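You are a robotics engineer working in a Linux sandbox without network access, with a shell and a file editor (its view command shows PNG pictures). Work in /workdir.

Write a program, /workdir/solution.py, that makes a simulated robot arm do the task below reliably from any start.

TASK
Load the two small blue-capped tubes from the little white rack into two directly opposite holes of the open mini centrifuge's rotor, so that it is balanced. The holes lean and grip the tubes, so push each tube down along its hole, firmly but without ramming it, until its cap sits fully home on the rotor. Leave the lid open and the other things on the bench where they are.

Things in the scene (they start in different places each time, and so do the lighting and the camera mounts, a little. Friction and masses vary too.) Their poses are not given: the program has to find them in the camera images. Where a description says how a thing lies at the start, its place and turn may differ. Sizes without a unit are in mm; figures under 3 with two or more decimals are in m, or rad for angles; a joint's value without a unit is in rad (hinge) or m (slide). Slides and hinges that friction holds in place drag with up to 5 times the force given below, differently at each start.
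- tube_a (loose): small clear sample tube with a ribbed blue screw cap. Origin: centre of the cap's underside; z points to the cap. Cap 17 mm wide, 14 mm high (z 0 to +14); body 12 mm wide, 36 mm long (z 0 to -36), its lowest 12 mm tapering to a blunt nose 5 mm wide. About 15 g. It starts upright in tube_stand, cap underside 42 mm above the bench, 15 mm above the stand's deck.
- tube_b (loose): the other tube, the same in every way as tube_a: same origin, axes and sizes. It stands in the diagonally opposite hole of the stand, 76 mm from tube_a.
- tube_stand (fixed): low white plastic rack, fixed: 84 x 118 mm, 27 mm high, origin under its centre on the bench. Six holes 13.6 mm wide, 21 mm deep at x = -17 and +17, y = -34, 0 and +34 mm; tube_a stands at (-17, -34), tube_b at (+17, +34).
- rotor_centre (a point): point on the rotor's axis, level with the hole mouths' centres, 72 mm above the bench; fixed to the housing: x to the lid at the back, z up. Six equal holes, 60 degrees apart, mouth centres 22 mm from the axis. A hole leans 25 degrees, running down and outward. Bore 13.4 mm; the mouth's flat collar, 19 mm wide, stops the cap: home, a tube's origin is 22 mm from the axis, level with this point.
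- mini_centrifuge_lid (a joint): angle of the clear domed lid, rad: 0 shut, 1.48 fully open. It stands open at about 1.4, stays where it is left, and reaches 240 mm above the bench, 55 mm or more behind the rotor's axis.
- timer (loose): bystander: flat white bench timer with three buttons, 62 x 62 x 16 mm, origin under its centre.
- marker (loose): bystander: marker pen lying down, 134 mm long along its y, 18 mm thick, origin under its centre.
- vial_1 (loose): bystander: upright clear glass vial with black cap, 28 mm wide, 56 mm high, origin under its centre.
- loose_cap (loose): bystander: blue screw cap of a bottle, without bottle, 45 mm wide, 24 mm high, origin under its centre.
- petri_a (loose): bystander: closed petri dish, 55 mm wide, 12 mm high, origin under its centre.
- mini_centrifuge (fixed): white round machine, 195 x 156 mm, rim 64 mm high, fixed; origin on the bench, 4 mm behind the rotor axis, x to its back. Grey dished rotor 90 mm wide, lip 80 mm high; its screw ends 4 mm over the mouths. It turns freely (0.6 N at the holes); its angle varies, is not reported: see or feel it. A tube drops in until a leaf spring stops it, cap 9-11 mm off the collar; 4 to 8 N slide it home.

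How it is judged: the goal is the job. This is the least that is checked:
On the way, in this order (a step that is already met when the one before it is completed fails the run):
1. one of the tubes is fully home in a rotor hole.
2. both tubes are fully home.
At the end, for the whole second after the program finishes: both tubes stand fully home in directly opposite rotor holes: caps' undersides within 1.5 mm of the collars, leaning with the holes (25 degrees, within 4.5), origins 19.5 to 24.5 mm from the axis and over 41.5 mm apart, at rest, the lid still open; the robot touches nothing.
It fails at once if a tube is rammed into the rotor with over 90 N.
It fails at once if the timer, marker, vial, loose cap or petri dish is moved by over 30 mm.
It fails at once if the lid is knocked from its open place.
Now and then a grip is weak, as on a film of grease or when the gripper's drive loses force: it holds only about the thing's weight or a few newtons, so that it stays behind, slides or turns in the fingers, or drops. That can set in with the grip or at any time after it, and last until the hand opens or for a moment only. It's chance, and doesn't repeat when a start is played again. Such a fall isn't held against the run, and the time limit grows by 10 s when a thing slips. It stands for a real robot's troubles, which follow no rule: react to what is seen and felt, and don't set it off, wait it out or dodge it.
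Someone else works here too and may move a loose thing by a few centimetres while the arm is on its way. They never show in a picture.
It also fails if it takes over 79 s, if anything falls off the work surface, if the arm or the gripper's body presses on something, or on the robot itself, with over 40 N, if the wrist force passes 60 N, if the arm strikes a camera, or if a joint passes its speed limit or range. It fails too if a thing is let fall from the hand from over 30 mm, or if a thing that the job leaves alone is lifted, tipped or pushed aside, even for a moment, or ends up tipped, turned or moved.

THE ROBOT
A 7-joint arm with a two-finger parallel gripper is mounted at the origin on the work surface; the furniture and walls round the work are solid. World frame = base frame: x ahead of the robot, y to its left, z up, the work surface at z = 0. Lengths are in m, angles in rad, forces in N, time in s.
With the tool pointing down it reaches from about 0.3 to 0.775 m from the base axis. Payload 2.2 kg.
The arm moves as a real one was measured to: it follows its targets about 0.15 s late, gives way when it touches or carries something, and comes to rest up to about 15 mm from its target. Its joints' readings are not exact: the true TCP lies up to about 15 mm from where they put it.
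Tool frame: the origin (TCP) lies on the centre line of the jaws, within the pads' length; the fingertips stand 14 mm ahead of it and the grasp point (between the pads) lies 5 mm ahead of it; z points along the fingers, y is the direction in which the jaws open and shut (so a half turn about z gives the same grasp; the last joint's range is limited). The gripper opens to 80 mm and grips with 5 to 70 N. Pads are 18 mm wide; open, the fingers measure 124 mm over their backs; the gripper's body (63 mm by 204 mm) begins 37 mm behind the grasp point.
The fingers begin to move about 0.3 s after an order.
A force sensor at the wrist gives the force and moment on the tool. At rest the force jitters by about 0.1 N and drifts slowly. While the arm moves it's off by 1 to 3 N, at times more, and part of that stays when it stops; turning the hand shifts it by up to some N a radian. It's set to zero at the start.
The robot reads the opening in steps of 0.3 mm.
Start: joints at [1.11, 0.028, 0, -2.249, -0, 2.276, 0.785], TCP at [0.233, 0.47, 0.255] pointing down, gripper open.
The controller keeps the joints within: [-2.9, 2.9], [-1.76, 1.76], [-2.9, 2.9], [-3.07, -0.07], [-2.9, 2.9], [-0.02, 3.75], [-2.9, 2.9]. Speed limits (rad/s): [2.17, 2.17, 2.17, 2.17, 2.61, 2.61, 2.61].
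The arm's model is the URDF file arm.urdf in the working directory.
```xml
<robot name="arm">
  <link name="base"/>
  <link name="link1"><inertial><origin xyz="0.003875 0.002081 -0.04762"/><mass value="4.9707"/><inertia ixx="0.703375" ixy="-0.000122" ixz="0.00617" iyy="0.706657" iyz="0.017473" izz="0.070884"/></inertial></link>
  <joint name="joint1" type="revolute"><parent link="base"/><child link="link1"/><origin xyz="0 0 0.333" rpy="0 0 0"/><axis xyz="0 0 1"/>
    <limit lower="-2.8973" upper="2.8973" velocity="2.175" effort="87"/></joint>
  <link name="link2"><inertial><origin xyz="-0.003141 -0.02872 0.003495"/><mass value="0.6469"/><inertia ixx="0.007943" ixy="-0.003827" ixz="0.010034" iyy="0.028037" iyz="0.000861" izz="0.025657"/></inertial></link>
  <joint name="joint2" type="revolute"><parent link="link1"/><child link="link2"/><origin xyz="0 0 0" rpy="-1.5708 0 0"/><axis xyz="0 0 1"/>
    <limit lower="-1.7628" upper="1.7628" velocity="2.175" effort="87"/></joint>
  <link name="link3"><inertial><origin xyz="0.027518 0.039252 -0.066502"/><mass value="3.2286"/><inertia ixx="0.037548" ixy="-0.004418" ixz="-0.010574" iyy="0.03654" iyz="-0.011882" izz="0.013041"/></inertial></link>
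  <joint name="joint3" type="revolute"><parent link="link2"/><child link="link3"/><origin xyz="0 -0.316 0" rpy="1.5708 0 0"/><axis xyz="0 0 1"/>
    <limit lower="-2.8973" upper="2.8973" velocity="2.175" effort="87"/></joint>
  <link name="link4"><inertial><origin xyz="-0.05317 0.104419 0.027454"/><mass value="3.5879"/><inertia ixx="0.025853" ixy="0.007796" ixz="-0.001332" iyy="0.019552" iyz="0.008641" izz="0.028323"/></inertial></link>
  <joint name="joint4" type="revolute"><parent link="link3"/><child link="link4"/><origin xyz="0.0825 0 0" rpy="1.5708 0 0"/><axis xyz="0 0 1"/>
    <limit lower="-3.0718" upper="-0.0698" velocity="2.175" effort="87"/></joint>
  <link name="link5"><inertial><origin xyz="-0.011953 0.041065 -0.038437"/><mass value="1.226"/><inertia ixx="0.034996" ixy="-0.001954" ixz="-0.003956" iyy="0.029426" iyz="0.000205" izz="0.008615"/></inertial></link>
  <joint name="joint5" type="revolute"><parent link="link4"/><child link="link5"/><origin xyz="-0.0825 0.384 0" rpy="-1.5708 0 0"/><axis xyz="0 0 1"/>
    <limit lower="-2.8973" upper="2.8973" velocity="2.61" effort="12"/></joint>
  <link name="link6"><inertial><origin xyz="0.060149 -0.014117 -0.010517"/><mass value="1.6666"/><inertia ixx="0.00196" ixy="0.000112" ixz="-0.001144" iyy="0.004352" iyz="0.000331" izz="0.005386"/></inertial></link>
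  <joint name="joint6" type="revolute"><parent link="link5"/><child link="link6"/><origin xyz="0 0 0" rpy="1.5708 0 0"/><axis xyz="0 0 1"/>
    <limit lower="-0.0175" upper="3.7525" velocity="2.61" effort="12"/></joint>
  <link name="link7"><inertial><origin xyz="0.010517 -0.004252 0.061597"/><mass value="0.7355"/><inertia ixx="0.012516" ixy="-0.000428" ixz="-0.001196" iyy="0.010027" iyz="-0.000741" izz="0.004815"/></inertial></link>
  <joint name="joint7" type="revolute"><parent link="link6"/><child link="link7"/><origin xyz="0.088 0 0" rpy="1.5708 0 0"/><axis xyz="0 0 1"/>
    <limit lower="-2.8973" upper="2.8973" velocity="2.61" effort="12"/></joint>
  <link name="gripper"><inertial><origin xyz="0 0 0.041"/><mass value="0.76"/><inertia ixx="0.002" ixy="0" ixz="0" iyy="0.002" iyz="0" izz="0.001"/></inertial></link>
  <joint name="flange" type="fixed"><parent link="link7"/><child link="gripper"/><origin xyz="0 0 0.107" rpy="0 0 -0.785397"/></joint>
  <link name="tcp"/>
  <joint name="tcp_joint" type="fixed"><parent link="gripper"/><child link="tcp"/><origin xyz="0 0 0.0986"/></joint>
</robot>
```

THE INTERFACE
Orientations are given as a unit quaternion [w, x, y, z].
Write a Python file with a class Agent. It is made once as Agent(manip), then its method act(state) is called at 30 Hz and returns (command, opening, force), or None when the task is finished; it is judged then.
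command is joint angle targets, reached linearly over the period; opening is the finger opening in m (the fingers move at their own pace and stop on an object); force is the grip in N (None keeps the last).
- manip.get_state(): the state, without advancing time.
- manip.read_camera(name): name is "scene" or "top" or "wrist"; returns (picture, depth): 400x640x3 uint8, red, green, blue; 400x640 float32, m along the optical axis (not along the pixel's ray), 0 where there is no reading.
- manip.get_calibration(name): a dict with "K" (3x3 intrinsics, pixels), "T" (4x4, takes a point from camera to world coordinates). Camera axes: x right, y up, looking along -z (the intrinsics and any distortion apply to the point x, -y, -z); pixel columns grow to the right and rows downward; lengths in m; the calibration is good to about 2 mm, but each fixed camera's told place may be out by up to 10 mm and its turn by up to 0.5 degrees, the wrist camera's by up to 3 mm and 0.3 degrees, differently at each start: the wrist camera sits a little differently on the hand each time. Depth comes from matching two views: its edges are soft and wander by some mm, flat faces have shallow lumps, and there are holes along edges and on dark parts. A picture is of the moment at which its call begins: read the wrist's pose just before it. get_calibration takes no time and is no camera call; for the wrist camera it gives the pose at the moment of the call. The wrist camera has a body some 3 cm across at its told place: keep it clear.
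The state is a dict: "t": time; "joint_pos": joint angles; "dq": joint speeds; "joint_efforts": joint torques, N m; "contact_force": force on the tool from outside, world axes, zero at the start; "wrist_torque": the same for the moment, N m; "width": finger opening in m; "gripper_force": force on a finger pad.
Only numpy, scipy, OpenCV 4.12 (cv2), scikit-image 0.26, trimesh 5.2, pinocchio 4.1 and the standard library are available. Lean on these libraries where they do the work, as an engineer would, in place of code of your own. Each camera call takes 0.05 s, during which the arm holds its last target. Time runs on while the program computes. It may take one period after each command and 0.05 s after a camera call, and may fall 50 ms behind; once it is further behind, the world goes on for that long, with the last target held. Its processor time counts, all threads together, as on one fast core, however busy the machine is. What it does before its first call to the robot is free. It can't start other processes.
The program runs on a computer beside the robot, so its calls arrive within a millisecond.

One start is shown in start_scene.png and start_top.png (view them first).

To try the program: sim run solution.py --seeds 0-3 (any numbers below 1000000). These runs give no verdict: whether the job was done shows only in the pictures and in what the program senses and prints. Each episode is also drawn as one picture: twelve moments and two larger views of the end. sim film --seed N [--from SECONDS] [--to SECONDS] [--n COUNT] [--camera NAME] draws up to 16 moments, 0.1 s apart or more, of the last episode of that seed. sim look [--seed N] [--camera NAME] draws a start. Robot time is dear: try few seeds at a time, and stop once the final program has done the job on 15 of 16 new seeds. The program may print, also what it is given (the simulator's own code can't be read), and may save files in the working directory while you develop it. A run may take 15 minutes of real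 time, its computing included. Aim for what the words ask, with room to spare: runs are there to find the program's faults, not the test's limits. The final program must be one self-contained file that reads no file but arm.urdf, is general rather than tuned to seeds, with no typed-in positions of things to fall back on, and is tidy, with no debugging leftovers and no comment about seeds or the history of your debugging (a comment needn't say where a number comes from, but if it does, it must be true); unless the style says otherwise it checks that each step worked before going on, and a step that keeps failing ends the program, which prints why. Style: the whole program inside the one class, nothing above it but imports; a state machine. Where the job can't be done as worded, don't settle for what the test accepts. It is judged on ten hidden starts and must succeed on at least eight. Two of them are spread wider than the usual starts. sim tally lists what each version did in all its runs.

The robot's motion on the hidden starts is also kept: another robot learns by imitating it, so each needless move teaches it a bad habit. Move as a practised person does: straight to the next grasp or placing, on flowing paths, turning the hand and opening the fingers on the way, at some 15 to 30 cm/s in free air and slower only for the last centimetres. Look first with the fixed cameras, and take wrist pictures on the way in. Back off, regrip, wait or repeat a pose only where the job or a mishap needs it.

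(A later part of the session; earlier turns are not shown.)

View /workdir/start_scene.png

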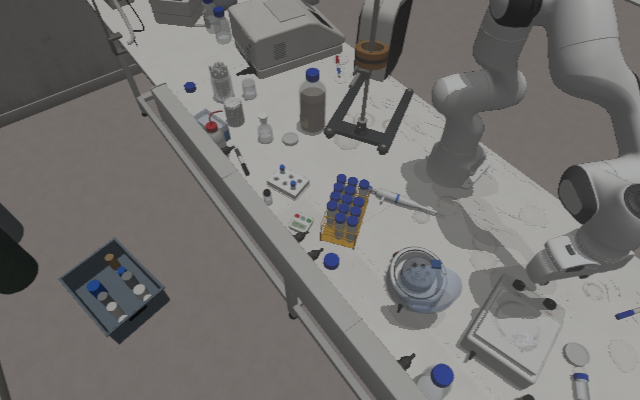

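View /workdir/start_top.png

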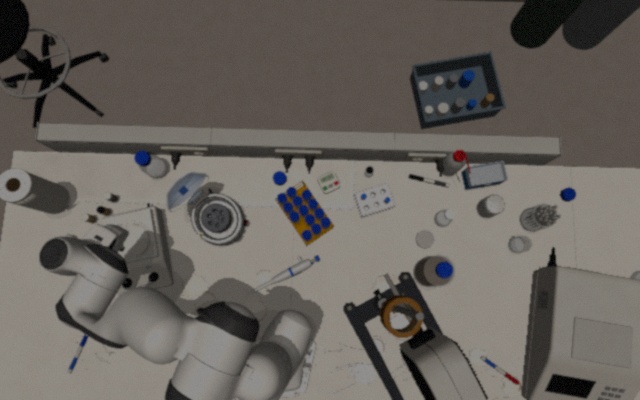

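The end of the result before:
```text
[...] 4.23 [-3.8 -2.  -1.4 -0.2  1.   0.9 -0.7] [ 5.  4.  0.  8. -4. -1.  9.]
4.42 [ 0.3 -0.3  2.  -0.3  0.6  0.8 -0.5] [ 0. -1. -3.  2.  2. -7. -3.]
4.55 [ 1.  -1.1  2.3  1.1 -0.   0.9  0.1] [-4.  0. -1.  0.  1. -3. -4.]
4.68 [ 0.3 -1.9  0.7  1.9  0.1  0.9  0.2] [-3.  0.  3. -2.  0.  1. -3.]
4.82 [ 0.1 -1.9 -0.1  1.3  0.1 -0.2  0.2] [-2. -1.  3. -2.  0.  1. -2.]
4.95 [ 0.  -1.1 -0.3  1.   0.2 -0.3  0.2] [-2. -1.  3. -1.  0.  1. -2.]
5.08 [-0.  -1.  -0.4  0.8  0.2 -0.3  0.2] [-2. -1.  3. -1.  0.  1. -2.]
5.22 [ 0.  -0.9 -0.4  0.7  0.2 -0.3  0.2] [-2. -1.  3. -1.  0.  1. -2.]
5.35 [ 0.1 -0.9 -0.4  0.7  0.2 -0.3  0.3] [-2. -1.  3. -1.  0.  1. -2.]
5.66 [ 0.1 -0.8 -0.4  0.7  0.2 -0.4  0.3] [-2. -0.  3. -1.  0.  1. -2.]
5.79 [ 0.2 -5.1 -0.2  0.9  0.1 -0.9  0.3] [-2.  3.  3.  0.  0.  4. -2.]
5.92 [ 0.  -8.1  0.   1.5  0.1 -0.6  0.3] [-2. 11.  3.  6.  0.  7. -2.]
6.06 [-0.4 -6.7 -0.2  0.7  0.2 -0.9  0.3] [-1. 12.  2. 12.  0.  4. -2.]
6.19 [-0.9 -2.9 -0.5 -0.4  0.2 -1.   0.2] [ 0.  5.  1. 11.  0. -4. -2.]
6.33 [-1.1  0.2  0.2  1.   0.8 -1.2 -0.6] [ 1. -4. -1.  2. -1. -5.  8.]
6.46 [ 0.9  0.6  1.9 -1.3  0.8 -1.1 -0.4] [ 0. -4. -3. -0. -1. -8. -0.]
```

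```bash
cd /workdir && cat dev/f_askew.py; cp solution.py dev/v3.py && cat > dev/e1.py <<'E'
from ed import *
method('plan_at_rack','''
    def plan_at_rack(self, grip, origin):
        """The posture for an upright tube that adds the least turning and is clear there and on the way out."""
        distance = np.linalg.norm(self.obstacles[:, :2] - origin[:2], axis=1)
        near = self.obstacles[distance < 0.28]
        tall = self.obstacles[(self.obstacles[:, 2] > 0.12) & (distance < 0.1 + self.obstacles[:, 2])]
        onward = self.postures[self.loaded]
        span = self.pose(onward).translation - origin
        haste = np.linalg.norm(span) / np.linalg.norm(self.pose(self.target).translation - origin)
        upright = self.easy_posture(origin, 0)
        options = []
        for last_joint in np.linspace(-2.6, 2.6, 21):
            easy = np.r_[upright[:6], last_joint]
            q, miss = self.solve(self.tool_for(grip, (origin, self.UP), self.pose(easy).rotation[:, 0]), easy, 0.2)
            effort = np.sum((q - [self.target, onward, easy]) ** 2, axis=1) @ [haste, 1, 2]
            options.append((effort + 1e4 * miss, q))
        least, best = np.inf, None
        for effort, q in sorted(options, key=lambda option: option[0]):
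            if effort > least:
                break
            q = self.swing_elbow(q, tall)
            way = [q] + [self.shift(q + share ** 2 * (onward - q), np.r_[(origin + share * span)[:2], height])
                         for share, height in ((0, 0.12), (0.04, 0.19), (0.15, 0.21), (0.3, self.TRAVEL_HEIGHT))]
            room = min(self.arm_room(step, tall).min(initial=self.hand_room(self.pose(step), near)) for step in way)
            cost = effort + (max(0, self.CLEARANCE - room) / 0.004) ** 2
            if cost < least:
                least, best = cost, q
        return best

    def swing_elbow(self, q, points):
        """Posture q with the elbow swung clear of the points, the hand staying where it is."""
        def room(posture):
            return self.arm_room(posture, points).min(initial=1.0)

        tool = self.pose(q)
        while room(q) < self.CLEARANCE:
            swing = 0.1 * np.linalg.svd(self.jacobian(q, self.tcp))[2][-1]
            swung = self.solve(tool, max(q + swing, q - swing, key=room), 0.1)[0]
            if room(swung) < room(q) + 0.002:
                break
            q = swung
        return q
''')
method('arm_room','''
    def arm_room(self, q, points):
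        """Distance from the arm's links, and from the elbow that bulges on both sides, to each point."""
        pin.forwardKinematics(self.model, self.data, q + self.joint_offset)
        joints = [np.zeros(3)] + [self.data.oMi[n].translation for n in (2, 3, 4, 5, 7)]
        elbow = [self.data.oMi[4].act(side * self.UP) for side in (-0.05, 0.05)]
        room = np.full(len(points), np.inf)
        for a, b in [elbow, *itertools.pairwise(joints)]:
            along = np.clip((points - a) @ (b - a) / np.sum((b - a) ** 2), 0, 1)
            room = np.minimum(room, np.linalg.norm(points - a - along[:, None] * (b - a), axis=1) - 0.07)
        return room
''')
method('lookout','''
    def lookout(self, point):
        """A posture at travel height from which the wrist camera sees the bench round this point."""
        reach = np.hypot(*point[:2])
        above = np.r_[point[:2] * np.clip(reach, 0.33, 0.65) / reach, self.TRAVEL_HEIGHT + 0.01]
        return self.swing_elbow(self.easy_posture(above, np.clip(self.target[6], -2.6, 2.6)), self.obstacles)
''')
edit('''    TRAVEL_HEIGHT = 0.215  # of the TCP: the gripper's body is then above the open lid
    OPEN_PICK, OPEN_RELEASE, EMPTY_WIDTH, GRIP_FORCE = 0.038, 0.023, 0.009, 50.0
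''','''    TRAVEL_HEIGHT = 0.215  # of the TCP: the gripper's body is then above the open lid
    CLEARANCE = 0.035
    OPEN_PICK, OPEN_RELEASE, EMPTY_WIDTH = 0.038, 0.023, 0.009
    FIRM_GRIP, LIGHT_GRIP = 50.0, 12.0
''',
'''        self.opening = 0.08
''','''        self.opening, self.squeeze = 0.08, self.FIRM_GRIP
''',
'self.opening, self.GRIP_FORCE','self.opening, self.squeeze',
'if cap.size > 0.9 and','if cap.size > 0.75 and',
'''        self.opening = 0.0
        yield from self.hold(1.5, stopped)
''','''        yield from self.hold(1.0, self.arrived)
        if not self.arrived():
            yield from self.rise(self.way_up())
            return self.retry("something holds the hand back from the tube", "SEARCH")
        self.opening = 0.0
        yield from self.hold(1.5, stopped)
''',
'''    def hold(self, seconds, until):''','''    def arrived(self):
        here, wanted = self.pose(self.sensed["joint_pos"]), self.pose(self.target)
        return np.linalg.norm(here.translation - wanted.translation) < 0.003

    def hold(self, seconds, until):''',
'''        in the mouth the hand then moves over the hole's axis, which straightens the tube.
''','''        in the mouth the hand then eases its grip and moves over the hole's axis, which straightens the tube.
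''',
'''            if gap > 0.016 and force > self.JAM_FORCE:
                return False
''','''            jammed = gap > 0.016 and force > self.JAM_FORCE
            turning = np.linalg.norm(askew) > 0.14 and -0.004 < depth < swing[1] and not jammed
            self.squeeze = self.LIGHT_GRIP if turning else self.FIRM_GRIP
            if jammed:
                return False
''')
E
python dev/e1.py && sed -i 's/c=np.array(\[U(.43,.09),U(-.31,.055),.042\])/c=np.array([U(.43,.09),U(-.32,.07),.042])/' dev/kin.py && time OPENBLAS_NUM_THREADS=1 python dev/kin.py 200
```

```text
_B=Agent
class Agent(_B):
    def reach(s):
        s.GRIP_SLANTS=np.radians([8,3]);r=yield from super().reach();del s.GRIP_SLANTS;return r
    def plan_loading(s,a):
        o=s.__dict__.pop('GRIP_SLANTS',None);r=super().plan_loading(a)
        if o is not None:s.GRIP_SLANTS=o
        return r
seed rx ry lid psi tx ty T vmax amax q7 q3 lid hand t arm tip skew skew q7
[  0.     0.37   0.14  20.47 -37.54   0.31  -0.4   21.12   0.85   3.48   2.11   0.04  -1.81  -2.24   0.73  14.23  26.38 -22.17 -22.17  -2.8    0.     1.42]
[199.     0.46   0.29  58.08  29.16   0.5   -0.22  26.58   1.46  17.62   2.87   0.87  14.17  30.34  20.38  82.21  40.26  26.52  18.93   2.8    4.36  22.73]
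[[  1.     0.42   0.28  26.05 -29.14   0.38  -0.34  23.62   1.38   4.17   2.35   0.55  12.84  22.21   0.88  44.25  28.38 -14.05 -18.91  -1.65   0.    11.58]
 [  2.     0.4    0.19  48.8   16.72   0.45  -0.29  23.33   1.46  11.02   2.87   0.87   0.06  25.8    0.78  38.93  28.48   1.72  -4.92   2.8    2.74  19.48]
 [ 10.     0.44   0.18  49.2   19.76   0.37  -0.29  23.97   1.44  14.4    2.87   0.87   7.29  22.3    0.83  53.35  26.38   4.76   3.17   2.8    2.87  20.12]
 [ 11.     0.38   0.21  43.98  17.74   0.34  -0.24  22.58   1.41   8.18   2.85   0.85  12.01  21.74   0.88  74.79  32.05  23.62   7.73  -2.8    2.49  18.73]
 [ 15.     0.43   0.26  33.9   28.79   0.39  -0.33  23.28   1.39   4.21   2.8    0.58  11.48  22.     0.83  37.6   27.72  13.7   18.57  -2.8    0.    11.52]
 [ 16.     0.42   0.21  28.63  -7.75   0.49  -0.38  23.62   0.93   4.07   2.37   0.43  10.45   9.21  15.48  36.22  28.88   2.25  -2.75  -2.21   0.    19.77]
 [ 18.     0.41   0.24  33.86 -28.9    0.44  -0.32  23.05   1.04   4.27   2.6    0.35  12.98  25.84   0.78  38.26  29.56 -13.81 -18.68  -1.82   0.    11.48]
 [ 25.     0.39   0.14  28.89  -6.81   0.5   -0.24  21.45   1.4    5.36   2.55   0.04  -1.81  18.19   9.08  78.88  29.6   -1.81  -1.81  -2.42   0.     1.78]
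 [ 43.     0.43   0.14  21.19  29.16   0.37  -0.34  22.32   1.4    4.97   2.85   0.85   9.86  18.41  19.88  41.55  27.8   15.09  18.93  -2.8    2.19  11.18]
 [ 44.     0.39   0.19  37.36  20.78   0.37  -0.27  22.32   1.41   6.35   2.85   0.85  13.03  22.58   0.78  65.49  27.89  26.52  10.74  -2.8    2.48  18.47]
 [ 56.     0.43   0.16  53.46  -9.99   0.44  -0.36  24.87   1.42  14.87   2.83   0.69  10.08  28.73   0.83  37.9   29.34   0.01   0.01  -2.8    0.    20.98]
 [ 64.     0.44   0.22  27.84  -8.73   0.49  -0.38  23.68   0.88   3.78   2.37   0.27  10.64   4.67  15.58  36.87  31.46   1.27  -3.73  -2.18   0.    19.83]
 [ 72.     0.44   0.16  32.48 -25.63   0.35  -0.35  22.6    1.4    4.68   2.7    0.64  12.98  14.27  20.13  26.24  30.79 -10.59 -15.5   -2.04   0.    11.23]
 [ 81.     0.41   0.17  56.15 -19.53   0.42  -0.32  24.43   1.42  16.     2.82   0.43   9.6   28.39   0.83  37.93  28.34  -4.53  -4.53  -2.76   0.    20.58]
 [ 83.     0.4    0.14  45.06 -26.62   0.41  -0.35  22.32   1.4    4.7    2.82   0.59  10.05  12.63  19.88  38.78  29.76 -11.56 -11.56  -2.29   0.    18.47]
 [ 91.     0.4    0.28  52.52 -34.97   0.35  -0.25  22.42   1.4    4.     2.75   0.47  11.14  20.28   0.88  43.3   40.26 -19.71 -19.71  -2.03   0.    18.53]
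 [100.     0.44   0.23  34.09  28.49   0.44  -0.31  22.68   1.28   4.25   2.8    0.8   10.18  25.48   0.83  38.98  27.75  13.46  18.28  -2.8    0.11  11.32]
 [111.     0.39   0.16  40.23  -0.75   0.5   -0.4   23.38   1.35   4.26   2.84   0.41  10.09  -2.24  15.38  39.09  29.07  -0.53  -0.75  -2.8    0.59  19.53]
 [123.     0.43   0.15  29.04 -17.98   0.35  -0.26  21.25   1.4    4.06   2.33   0.47   9.56  10.69  18.78  40.79  29.32  -7.96  -2.98  -2.16   0.    17.4 ]
 [126.     0.39   0.26  27.85 -29.12   0.43  -0.36  23.85   1.08   3.77   2.44   0.53  13.01  25.74   0.78  39.6   28.84 -14.03 -18.89  -1.62   0.    11.78]
 [127.     0.38   0.17  32.13 -37.54   0.38  -0.3   22.02   1.4    6.03   2.8    0.36  10.92  21.47   0.88  36.38  37.68 -22.17 -22.17  -1.71   0.     9.12]
 [129.     0.41   0.17  55.61  -2.06   0.39  -0.24  23.05   1.42  17.62   2.87   0.85   9.98  22.93   0.83  82.21  30.84   9.3    2.94  -2.8    3.23  19.2 ]
 [135.     0.42   0.18  55.71   3.51   0.43  -0.25  23.47   1.44  17.05   2.87   0.68   8.46  25.46   0.73  36.16  27.43  -6.48 -11.44   2.8    0.    19.52]
 [142.     0.39   0.17  44.14  13.49   0.39  -0.34  22.55   1.4    4.66   2.85   0.85   9.68  23.86   0.78  35.3   28.57  25.28   8.47  -2.8    4.36   9.32]
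 [144.     0.43   0.17  34.39 -28.86   0.37  -0.32  22.38   1.41   5.74   2.78   0.61  13.01  19.51  19.98  43.39  32.   -13.78 -18.65  -2.     0.    11.08]
 [145.     0.42   0.18  54.52  18.04   0.5   -0.37  26.58   1.46   9.33   2.87   0.87   8.     9.17  16.98  40.21  27.41   3.04   2.03   2.76   1.85  22.73]
 [167.     0.38   0.24  42.9  -33.56   0.33  -0.31  22.92   1.4    4.94   2.68   0.57  10.91  21.51   0.88  33.67  35.88 -18.35 -18.35  -1.86   0.    19.07]
 [175.     0.42   0.22  23.32 -20.72   0.33  -0.36  23.23   1.31   5.81   2.3    0.58  12.56  13.85   2.93  14.23  32.61  -5.72 -10.68  -1.77   0.    11.47]
 [180.     0.42   0.23  41.49 -29.03   0.37  -0.32  22.88   1.4    4.73   2.74   0.6   12.96  22.56   0.83  45.61  28.04 -13.94 -18.8   -2.01   0.    11.25]
 [193.     0.42   0.18  47.99  19.88   0.32  -0.31  24.37   1.46  13.75   2.87   0.87   0.35  21.15   0.83  36.58  36.44   4.87  -1.46   2.8    2.34  20.52]
 [195.     0.38   0.15  51.12 -33.07   0.47  -0.3   22.02   1.4    4.52   2.86   0.1    2.09  24.42   0.78  53.49  29.68 -17.88 -13.    -2.19   0.     1.42]]

real	1m27.106s
user	5m25.949s
sys	0m0.486s
```

```bash
cd /workdir && cat > dev/k2.py <<'E'
import sys;sys.path.insert(0,'.')
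import kin,inspect
from kin import *
src=inspect.getsource(one).replace("    sk=[","    return a,T,Q,hr\n    sk=[");exec(src)
for s in map(int,sys.argv[1:]):
    a,T,Q,hr=one(s);i=3*np.argmin(hr);tool=a.pose(Q[i]);j=np.argmin([a.hand_room(tool,o[None]) for o in O])
    print(s,T[i],tool.translation,O[j],tool.actInv(O[j].astype(float)),Q[i].round(2),a.slot,(np.array(hr[i//3-25:i//3+8:2])*1e3).round())
E
OPENBLAS_NUM_THREADS=1 python dev/k2.py 111 64 16 145 175
```

```text
111 15.383333333333296 [ 0.5058 -0.4323  0.0629] [ 0.6   -0.396  0.108] [-0.0168  0.1009 -0.0421] [-0.31  0.73 -0.41 -2.   -0.25  3.06 -1.44] [ 0.5062 -0.4336  0.042 ] [109. 109. 109. 115. 126. 138. 123. 113.  74.  23.   8.   1.  -2.  -2.  -2.   1.  13.]
64 15.583333333333295 [ 0.506  -0.413   0.0629] [ 0.42  -0.468  0.096] [-0.0113 -0.102  -0.0314] [-0.42  0.68 -0.27 -2.08 -0.12  3.19 -1.86] [ 0.5068 -0.4141  0.042 ] [104. 104. 106. 115. 119. 129. 129. 111.  78.  31.  11.   8.   5.   5.   5.   8.  21.]
16 15.483333333333295 [ 0.4961 -0.4204  0.0629] [ 0.6   -0.396  0.108] [-0.03    0.1062 -0.0353] [-0.28  0.7  -0.43 -2.06 -0.26  3.09 -1.43] [ 0.4965 -0.4217  0.042 ] [104. 105. 107. 113. 123. 129. 131. 117.  88.  37.  15.  12.   9.   9.   9.  10.  16.]
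145 16.983333333333334 [ 0.514  -0.3994  0.0693] [ 0.6  -0.36  0.12] [-0.0397  0.0928 -0.0364] [-0.39  0.66 -0.27 -2.09 -0.12  3.18 -1.86] [ 0.5148 -0.4005  0.042 ] [108. 109. 103.  95.  97. 103. 117. 139. 129. 101.  47.  17.   9.  10.  10.  10.  10.]
175 2.9333333333333327 [ 0.3156 -0.2577  0.2084] [ 0.204 -0.288  0.228] [-0.024  -0.111  -0.0292] [-0.8  -0.13  0.04 -2.55  0.27  2.22 -1.73] [ 0.3414 -0.3931  0.042 ] [ 67.  34.  23.  46.  43.  56.  31.  49.  87. 108. 117.  78.  28.  15.  18.  19.  20.]
```

```bash
cd /workdir && cat > dev/k3.py <<'E'
import sys;sys.path.insert(0,'.')
from c import *
from off import M
from solution import Agent
import time
for f in sorted(glob.glob('data/run_*.pkl')):
    r=pickle.load(open(f,'rb'));d={'state':r['pics'][0]['st']}
    for p in r['pics'][::-1]: d[p['cam']]=(p['i'],p['z'],p['c'])
    a=Agent(M(d));a.act(d['state']);a.act(d['state']);print(f[9:16],end=' ')
    for k in(0,1):
        a.loaded=k
        if k:a.target=a.postures[0]
        t=time.process_time();q=a.plan_at_rack(a.slanted_grip(a.GRIP_SLANTS[k]),a.racked[k]);t=time.process_time()-t
        print(a.racked[k][:2].round(3),q.round(2),'hand %.0f arm %.0f %.0fms'%(a.hand_room(a.pose(q),a.obstacles)*1e3,a.arm_room(q,a.obstacles).min()*1e3,t*1e3),end=' | ')
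    print()
E
OPENBLAS_NUM_THREADS=1 python dev/k3.py
```

```text
1620445 [ 0.442 -0.219] [-0.69  0.42  0.18 -2.26  0.15  2.49 -1.75] hand 47 arm 69 25ms | [ 0.43  -0.294] [-0.57  0.47 -0.03 -2.53 -0.02  3.49 -2.33] hand 72 arm 65 28ms | 
1632612 [ 0.421 -0.301] [-0.76  0.45  0.1  -2.21  0.28  2.51 -1.61] hand 59 arm 38 36ms | [ 0.448 -0.372] [-0.32  0.58 -0.36 -2.33 -0.13  3.34 -1.85] hand 50 arm 46 32ms | 
1633949 [ 0.536 -0.346] [-0.66  0.62  0.08 -1.98  0.37  2.78 -0.37] hand 15 arm 37 230ms | [ 0.506 -0.417] [-0.42  0.68 -0.27 -2.07 -0.14  3.2  -1.87] hand 6 arm 69 289ms | 
1692725 [ 0.411 -0.212] [-0.56  0.37  0.06 -2.32  0.05  2.45 -2.15] hand 54 arm 76 34ms | [ 0.367 -0.276] [ 0.21  0.5  -0.7  -2.69  0.04  3.45 -1.6 ] hand 30 arm 66 64ms | 
1743535 [ 0.348 -0.252] [-0.72  0.31  0.07 -2.43  0.05  2.51 -2.16] hand 62 arm 69 29ms | [ 0.361 -0.328] [ 0.07  0.53 -0.7  -2.61 -0.06  3.4  -1.53] hand 39 arm 67 42ms | 
1761762 [ 0.361 -0.252] [-0.7   0.33  0.07 -2.4   0.06  2.49 -2.16] hand 60 arm 78 32ms | [ 0.379 -0.325] [-0.85  0.45  0.21 -2.59  0.27  3.54 -2.61] hand 34 arm 33 61ms | 
1845751 [ 0.502 -0.332] [-0.66  0.56  0.07 -2.07  0.47  2.73 -0.72] hand 32 arm 41 161ms | [ 0.453 -0.391] [-0.16  0.63 -0.54 -2.24 -0.28  3.2  -1.39] hand 46 arm 59 60ms | 
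1848894 [ 0.349 -0.224] [-0.68  0.28  0.08 -2.48  0.06  2.53 -2.16] hand 37 arm 77 31ms | [ 0.327 -0.296] [-0.01  0.37 -0.6  -2.5  -0.61  2.67 -0.08] hand 44 arm 62 50ms | 
1875854 [ 0.378 -0.284] [-0.81  0.39  0.13 -2.3   0.11  2.47 -1.96] hand 52 arm 46 26ms | [ 0.393 -0.358] [-0.04  0.57 -0.58 -2.47  0.15  3.32 -1.73] hand 34 arm 37 155ms | 
1891384 [ 0.536 -0.311] [-0.68  0.59  0.15 -2.05  0.33  2.82 -0.35] hand 12 arm 36 197ms | [ 0.5   -0.377] [-0.62  0.61 -0.02 -2.19 -0.02  3.29 -2.33] hand 30 arm 34 40ms | 
1897459 [ 0.476 -0.311] [-0.76  0.52  0.14 -2.11  0.36  2.6  -1.16] hand 34 arm 41 71ms | [ 0.428 -0.368] [-0.73  0.52  0.06 -2.39  0.19  3.41 -2.52] hand 42 arm 38 39ms |
```

```bash
cd /workdir && cat > dev/k4.py <<'E'
import sys;sys.path.insert(0,'.')
from c import *
from off import M
from solution import Agent
L=[]
for key in sys.argv[1:]:
    r=pickle.load(open('data/run_%s.pkl'%key,'rb'));d={'state':r['pics'][0]['st']}
    for p in r['pics'][::-1]: d[p['cam']]=(p['i'],p['z'],p['c'])
    a=Agent(M(d));a.act(d['state']);a.act(d['state']);O=a.obstacles
    v=a.look_from('top');L+=[cv2.resize(x[160:300,370:550],None,fx=3.5,fy=3.5,interpolation=cv2.INTER_NEAREST) for x in(d['top'][0][...,::-1],cm(v.points[...,2],0,.25))]
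    for o in a.racked:
      for sl in(-15,27,15):
        g=a.slanted_grip(np.radians(sl));R=[]
        for lj in np.linspace(-2.6,2.6,21):
            e=a.easy_posture(o,lj);q,m=a.solve(a.tool_for(g,(o,a.UP),a.pose(e).rotation[:,0]),e,.2)
            R.append('%3.0f%s'%(a.hand_room(a.pose(q),O)*1e3,'!' if m>1e-4 else ' '))
        print(o[:2],'%3d'%sl,*R)
cv2.imwrite('pics/s.png',grid(L,2))
E
OPENBLAS_NUM_THREADS=1 python dev/k4.py 1633949 1891384
```

View /workdir/pics/s.png

```text
[ 0.5357 -0.3462] -15 -11  -14  -17  -17  -17  -17  -17  -16  -10    7   15   11   13   -0   -9  -15  -17  -17  -17  -17  -17 
[ 0.5357 -0.3462]  27  27    6   -9  -15  -17  -17  -17  -19  -20  -21  -19  -20  -20  -21  -20  -17  -17  -17  -17  -17   -4 
[ 0.5357 -0.3462]  15  16   -3   -9  -15  -17  -17  -17  -17  -19  -21  -20  -20  -20  -21  -17  -17  -17  -17  -17  -17  -12 
[ 0.506  -0.4169] -15   8   -4  -12  -14  -12   -7  -14  -11   -8   10   25   14   -4   -3    3   -4   -9  -13  -14  -10  -12 
[ 0.506  -0.4169]  27 -14   -3    6   -1   -8  -15  -17  -14  -17  -20  -22  -19  -19  -19  -19  -17  -15  -17  -17  -12  -21 
[ 0.506  -0.4169]  15  -3   -2    3   -4   -9  -13  -10  -10  -12  -13  -17  -16  -19  -18  -19  -13  -11   -7  -14  -12  -11 
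[ 0.5363 -0.3106] -15 -11  -17  -17  -17  -17  -17  -17  -17  -12    3   12   12   12    3  -13  -17  -17  -17  -17  -17  -17 
[ 0.5363 -0.3106]  27  30    9   -8  -17  -17  -17  -17  -17  -19  -20  -19  -21  -20  -17  -21  -17  -17  -17  -17  -17   -8 
[ 0.5363 -0.3106]  15  19   -0  -16  -17  -17  -17  -17  -17  -19  -19  -21  -21  -20  -21  -18  -17  -17  -17  -17  -17  -13 
[ 0.5005 -0.3771] -15  15    4   -3  -10   -8   -3    2    6   16   23   34   28   23   29   14    4   -3   -7   -9   -7    1 
[ 0.5005 -0.3771]  27  22   30   19    5   -2   -8  -14  -13  -11  -21  -20  -17  -19  -21  -15  -15  -10   -3    2   -4   10 
[ 0.5005 -0.3771]  15  23   27   12    4   -3   -8   -9   -6   -3  -11  -12  -17  -15   -9   -1   -9   -8   -4    1    6   14
```

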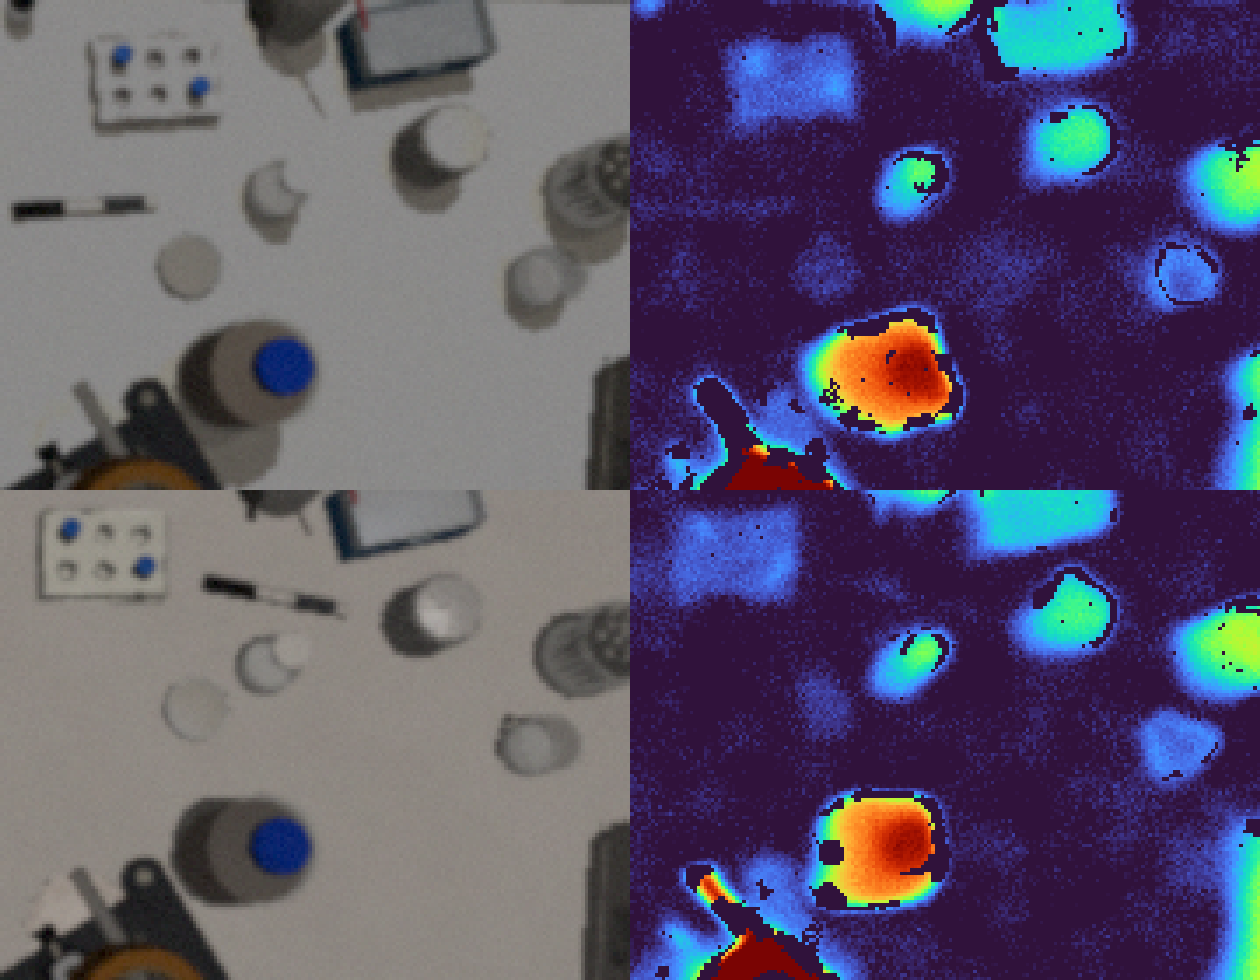

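```bash
cd /workdir && cat > dev/e2.py <<'E'
from ed import *
method('plan_at_rack','''
    def plan_order(self, pair):
        """Which tube goes first: beside a wall there may be room for only one of the two slants."""
        return min(pair, pair[::-1], key=lambda order: sum(self.rack_options(origin, index)[0].cost
                                                           for index, origin in enumerate(order)))

    def crowding(self, room):
        return (max(0, self.CLEARANCE - room) / 0.004) ** 2

    def obstacles_near(self, point, radius):
        return self.obstacles[np.linalg.norm(self.obstacles[:, :2] - point[:2], axis=1) < radius]

    def rack_options(self, origin, index):
        """Postures all round an upright tube that is bound for the first or second hole, cheapest first."""
        grip, onward = self.slanted_grip(self.GRIP_SLANTS[index]), self.postures[index]
        near, upright = self.obstacles_near(origin, 0.19), self.easy_posture(origin, 0)
        coming, going = (np.linalg.norm(self.pose(q).translation - origin) for q in (self.target, onward))
        options = []
        for last_joint in np.linspace(-2.6, 2.6, 21):
            easy = np.r_[upright[:6], last_joint]
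            q, miss = self.solve(self.tool_for(grip, (origin, self.UP), self.pose(easy).rotation[:, 0]), easy, 0.2)
            effort = np.sum((q - [self.target, onward, easy]) ** 2, axis=1) @ [going / coming, 1, 2] + 1e4 * miss
            cost = effort + self.crowding(self.hand_room(self.pose(q), near))
            options.append(SimpleNamespace(posture=q, effort=effort, cost=cost))
        return sorted(options, key=lambda option: option.cost)

    def plan_at_rack(self, origin):
        """The posture for an upright tube that adds the least turning and is clear there and on the way out."""
        near, tall = self.obstacles_near(origin, 0.28), self.obstacles_near(origin, 0.6)
        tall = tall[tall[:, 2] > 0.18]
        onward = self.postures[self.loaded]
        span = self.pose(onward).translation - origin
        least, best = np.inf, None
        for option in self.rack_options(origin, self.loaded):
            if option.cost > least:
                break
            q = self.swing_elbow(option.posture, tall)
            way = [q] + [self.shift(q + share ** 2 * (onward - q), np.r_[(origin + share * span)[:2], height])
                         for share, height in ((0, 0.12), (0.04, 0.19), (0.15, 0.21), (0.3, self.TRAVEL_HEIGHT))]
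            room = min(self.arm_room(step, tall).min(initial=self.hand_room(self.pose(step), near)) for step in way)
            cost = option.effort + self.crowding(room)
            if cost < least:
                least, best = cost, q
        return best
''')
edit('''        self.postures = self.plan_loading([self.lid_angle])[1]
        return "REACH"''','''        self.postures = self.plan_loading([self.lid_angle])[1]
        self.racked = self.plan_order(self.racked)
        return "REACH"''','self.plan_at_rack(grip, self.racked[0])','self.plan_at_rack(self.racked[0])')
edit("s.postures=s.plan_loading([s.lid_angle])[1];yield","s.postures=s.plan_loading([s.lid_angle])[1];s.racked=s.plan_order(s.racked);yield",f='dev/kin.py')
edit("a.slanted_grip(a.GRIP_SLANTS[k]),a.racked[k]","a.racked[k]",f='dev/k3.py')
E
python dev/e2.py; OPENBLAS_NUM_THREADS=1 python dev/k3.py;  OPENBLAS_NUM_THREADS=1 python dev/kin.py 200 | awk 'NR<4 || ($15<15 || $17<25)'
```

```text
1620445 [ 0.442 -0.219] [-0.69  0.42  0.18 -2.26  0.15  2.49 -1.75] hand 47 arm 69 51ms | [ 0.43  -0.294] [-0.57  0.47 -0.03 -2.53 -0.02  3.49 -2.33] hand 72 arm 65 54ms | 
1632612 [ 0.421 -0.301] [-0.76  0.45  0.1  -2.21  0.28  2.51 -1.61] hand 59 arm 38 67ms | [ 0.448 -0.372] [-0.32  0.58 -0.36 -2.33 -0.13  3.34 -1.85] hand 50 arm 46 55ms | 
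1633949 [ 0.506 -0.417] [-0.56  0.67 -0.13 -1.89  0.6   2.69 -0.51] hand 25 arm 43 104ms | [ 0.536 -0.346] [-0.83  0.65  0.26 -2.14  0.06  3.24 -2.76] hand 27 arm 8 70ms | 
1692725 [ 0.411 -0.212] [-0.56  0.37  0.06 -2.32  0.05  2.45 -2.15] hand 54 arm 76 52ms | [ 0.367 -0.276] [ 0.21  0.5  -0.7  -2.69  0.04  3.45 -1.6 ] hand 30 arm 66 61ms | 
1743535 [ 0.348 -0.252] [-0.72  0.31  0.07 -2.43  0.05  2.51 -2.16] hand 62 arm 69 49ms | [ 0.361 -0.328] [ 0.07  0.53 -0.7  -2.61 -0.06  3.4  -1.53] hand 39 arm 67 56ms | 
1761762 [ 0.361 -0.252] [-0.7   0.33  0.07 -2.4   0.06  2.49 -2.16] hand 60 arm 78 48ms | [ 0.379 -0.325] [-0.85  0.45  0.21 -2.59  0.27  3.54 -2.61] hand 34 arm 33 96ms | 
1845751 [ 0.502 -0.332] [-0.66  0.56  0.07 -2.07  0.47  2.73 -0.72] hand 32 arm 41 52ms | [ 0.453 -0.391] [-0.16  0.63 -0.54 -2.24 -0.28  3.2  -1.39] hand 46 arm 59 36ms | 
1848894 [ 0.349 -0.224] [-0.68  0.28  0.08 -2.48  0.06  2.53 -2.16] hand 37 arm 77 40ms | [ 0.327 -0.296] [-0.01  0.37 -0.6  -2.5  -0.61  2.67 -0.08] hand 44 arm 62 53ms | 
1875854 [ 0.378 -0.284] [-0.81  0.39  0.13 -2.3   0.11  2.47 -1.96] hand 52 arm 46 33ms | [ 0.393 -0.358] [-0.04  0.57 -0.58 -2.47  0.15  3.32 -1.73] hand 34 arm 37 70ms | 
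1891384 [ 0.5   -0.377] [-0.59  0.6  -0.05 -2.01  0.56  2.76 -0.5 ] hand 34 arm 40 70ms | [ 0.536 -0.311] [-0.81  0.62  0.26 -2.2  -0.02  3.27 -2.7 ] hand 30 arm 13 41ms | 
1897459 [ 0.476 -0.311] [-0.76  0.52  0.14 -2.11  0.36  2.6  -1.16] hand 34 arm 41 60ms | [ 0.428 -0.368] [-0.73  0.52  0.06 -2.39  0.19  3.41 -2.52] hand 42 arm 38 69ms | 
seed rx ry lid psi tx ty T vmax amax q7 q3 lid hand t arm tip skew skew q7
[  0.     0.37   0.14  20.47 -37.54   0.31  -0.4   21.12   0.85   3.45   2.11   0.04 -16.35  10.69   0.73  14.23  26.82 -22.17 -22.17  -2.8    0.     1.42]
[199.     0.46   0.29  58.08  29.16   0.5   -0.22  30.33   1.46  17.05   2.87   0.87  14.17  30.34  20.38  81.42  40.26  26.52  18.93   2.8    4.36  21.6 ]
 [ 72.     0.44   0.16  32.48 -25.63   0.35  -0.35  22.6    1.4    4.68   2.7    0.64  12.98  14.27  20.13  26.24  30.79 -10.59 -15.5   -2.04   0.    11.23]
 [ 83.     0.4    0.14  45.06 -26.62   0.41  -0.35  22.32   1.4    4.7    2.82   0.59  10.05  12.63  19.88  38.78  29.76 -11.56 -11.56  -2.29   0.    18.47]
 [100.     0.44   0.23  34.09  28.49   0.44  -0.31  22.68   1.28   4.25   2.8    0.8   10.18  25.48   0.83  38.98  27.75  13.46  18.28  -2.8    0.11  11.32]
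 [126.     0.39   0.26  27.85 -29.12   0.43  -0.36  23.85   1.08   3.77   2.44   0.53  13.01  25.74   0.78  39.6   28.84 -14.03 -18.89  -1.62   0.    11.78]
 [127.     0.38   0.17  32.13 -37.54   0.38  -0.3   22.02   1.4    6.03   2.8    0.36  10.92  21.47   0.88  36.38  37.68 -22.17 -22.17  -1.71   0.     9.12]
 [129.     0.41   0.17  55.61  -2.06   0.39  -0.24  25.45   1.42  16.72   2.87   0.85   9.98  21.69   0.83  80.02  31.17   9.3    2.94  -2.8    3.23  21.6 ]
 [135.     0.42   0.18  55.71   3.51   0.43  -0.25  23.47   1.44  17.05   2.87   0.68   8.46  25.46   0.73  36.16  27.43  -6.48 -11.44   2.8    0.    19.52]
 [142.     0.39   0.17  44.14  13.49   0.39  -0.34  22.55   1.4    4.66   2.85   0.85   9.68  23.86   0.78  35.3   28.57  25.28   8.47  -2.8    4.36   9.32]
 [167.     0.38   0.24  42.9  -33.56   0.33  -0.31  22.92   1.4    4.94   2.68   0.57  10.91  21.51   0.88  33.67  35.88 -18.35 -18.35  -1.86   0.    19.07]
 [175.     0.42   0.22  23.32 -20.72   0.33  -0.36  23.23   1.31   5.81   2.3    0.58  12.56  13.85   2.93  14.23  32.61  -5.72 -10.68  -1.77   0.    11.47]
 [180.     0.42   0.23  41.49 -29.03   0.37  -0.32  22.88   1.4    4.73   2.74   0.6   12.96  22.56   0.83  45.61  28.04 -13.94 -18.8   -2.01   0.    11.25]
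 [193.     0.42   0.18  47.99  19.88   0.32  -0.31  24.37   1.46  13.75   2.87   0.87   0.35  21.15   0.83  36.58  36.44   4.87  -1.46   2.8    2.34  20.52]
 [195.     0.38   0.15  51.12 -33.07   0.47  -0.3   22.02   1.4    4.52   2.86   0.1    2.09  24.42   0.78  53.49  29.68 -17.88 -13.    -2.19   0.     1.42]]
```

```bash
cd /workdir && cat > dev/e2.py <<'E'
from ed import *
edit('''        near, tall = self.obstacles_near(origin, 0.28), self.obstacles_near(origin, 0.6)
        tall = tall[tall[:, 2] > 0.18]
''','''        near = self.obstacles_near(origin, 0.28)
        tall = self.obstacles_near(origin, 0.1 + self.obstacles[:, 2])  # the arm rises away from the hand
''')
edit("    print(R[(R[:,8]>1.7)|(R[:,9]>12)|(R[:,12]<7)|(R[:,13]<15)|(R[:,15]<10)|(R[:,16]<15)|(abs(R[:,17])>22)|(abs(R[:,18])>18)])","    print(R[(R[:,7]>26)|(R[:,8]>1.7)|(R[:,12]<7)|(R[:,13]<12)|(R[:,15]<12)|(R[:,16]<15)])",f='dev/kin.py')
E
python dev/e2.py; OPENBLAS_NUM_THREADS=1 python dev/k3.py;  OPENBLAS_NUM_THREADS=1 python dev/kin.py 200
```

```text
1620445 [ 0.442 -0.219] [-0.69  0.42  0.18 -2.26  0.15  2.49 -1.75] hand 47 arm 69 31ms | [ 0.43  -0.294] [-0.57  0.47 -0.03 -2.53 -0.02  3.49 -2.33] hand 72 arm 65 32ms | 
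1632612 [ 0.421 -0.301] [-0.76  0.45  0.1  -2.21  0.28  2.51 -1.61] hand 59 arm 38 42ms | [ 0.448 -0.372] [-0.32  0.58 -0.36 -2.33 -0.13  3.34 -1.85] hand 50 arm 46 34ms | 
1633949 [ 0.506 -0.417] [-0.56  0.67 -0.13 -1.89  0.6   2.69 -0.51] hand 25 arm 43 59ms | [ 0.536 -0.346] [-0.83  0.65  0.26 -2.14  0.06  3.24 -2.76] hand 27 arm 8 39ms | 
1692725 [ 0.411 -0.212] [-0.56  0.37  0.06 -2.32  0.05  2.45 -2.15] hand 54 arm 76 30ms | [ 0.367 -0.276] [ 0.21  0.5  -0.7  -2.69  0.04  3.45 -1.6 ] hand 30 arm 66 35ms | 
1743535 [ 0.348 -0.252] [-0.72  0.31  0.07 -2.43  0.05  2.51 -2.16] hand 62 arm 69 33ms | [ 0.361 -0.328] [ 0.07  0.53 -0.7  -2.61 -0.06  3.4  -1.53] hand 39 arm 67 38ms | 
1761762 [ 0.361 -0.252] [-0.7   0.33  0.07 -2.4   0.06  2.49 -2.16] hand 60 arm 78 33ms | [ 0.379 -0.325] [-0.85  0.45  0.21 -2.59  0.27  3.54 -2.61] hand 34 arm 33 62ms | 
1845751 [ 0.502 -0.332] [-0.66  0.56  0.07 -2.07  0.47  2.73 -0.72] hand 32 arm 41 48ms | [ 0.453 -0.391] [-0.16  0.63 -0.54 -2.24 -0.28  3.2  -1.39] hand 46 arm 59 34ms | 
1848894 [ 0.349 -0.224] [-0.68  0.28  0.08 -2.48  0.06  2.53 -2.16] hand 37 arm 77 37ms | [ 0.327 -0.296] [-0.01  0.37 -0.6  -2.5  -0.61  2.67 -0.08] hand 44 arm 62 45ms | 
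1875854 [ 0.378 -0.284] [-0.81  0.39  0.13 -2.3   0.11  2.47 -1.96] hand 52 arm 46 32ms | [ 0.393 -0.358] [-0.04  0.57 -0.58 -2.47  0.15  3.32 -1.73] hand 34 arm 37 65ms | 
1891384 [ 0.5   -0.377] [-0.59  0.6  -0.05 -2.01  0.56  2.76 -0.5 ] hand 34 arm 40 59ms | [ 0.536 -0.311] [-0.81  0.62  0.26 -2.2  -0.02  3.27 -2.7 ] hand 30 arm 13 36ms | 
1897459 [ 0.476 -0.311] [-0.76  0.52  0.14 -2.11  0.36  2.6  -1.16] hand 34 arm 41 39ms | [ 0.428 -0.368] [-0.73  0.52  0.06 -2.39  0.19  3.41 -2.52] hand 42 arm 38 46ms | 
seed rx ry lid psi tx ty T vmax amax q7 q3 lid hand t arm tip skew skew q7
[  0.     0.37   0.14  20.47 -37.54   0.31  -0.4   21.12   0.85   3.45   2.11   0.04 -16.35  10.69   0.73  14.23  26.82 -22.17 -22.17  -2.8    0.     1.42]
[199.     0.46   0.29  58.08  29.16   0.5   -0.22  30.33   1.46  17.05   2.87   0.87  14.17  30.34  20.38  81.42  40.26  26.52  18.93   2.8    4.36  21.6 ]
[[  2.     0.4    0.19  48.8   16.72   0.45  -0.29  23.33   1.46  11.02   2.87   0.87   0.06  25.8    0.78  38.93  28.48   1.72  -4.92   2.8    2.74  19.48]
 [ 10.     0.44   0.18  49.2   19.76   0.37  -0.29  30.33   1.44   8.73   2.87   0.87 -16.35  23.08   0.83  26.8   27.24   4.76   3.17   2.8    2.87  15.02]
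 [123.     0.43   0.15  29.04 -17.98   0.35  -0.26  21.25   1.4    4.06   2.33   0.47   9.56  10.69  18.78  40.79  29.32  -7.96  -2.98  -2.16   0.    17.4 ]
 [193.     0.42   0.18  47.99  19.88   0.32  -0.31  24.37   1.46  13.75   2.87   0.87   0.35  21.15   0.83  36.58  36.44   4.87  -1.46   2.8    2.34  20.52]
 [195.     0.38   0.15  51.12 -33.07   0.47  -0.3   22.02   1.4    4.52   2.86   0.1    2.09  24.42   0.78  53.49  29.68 -17.88 -13.    -2.19   0.     1.42]]
```

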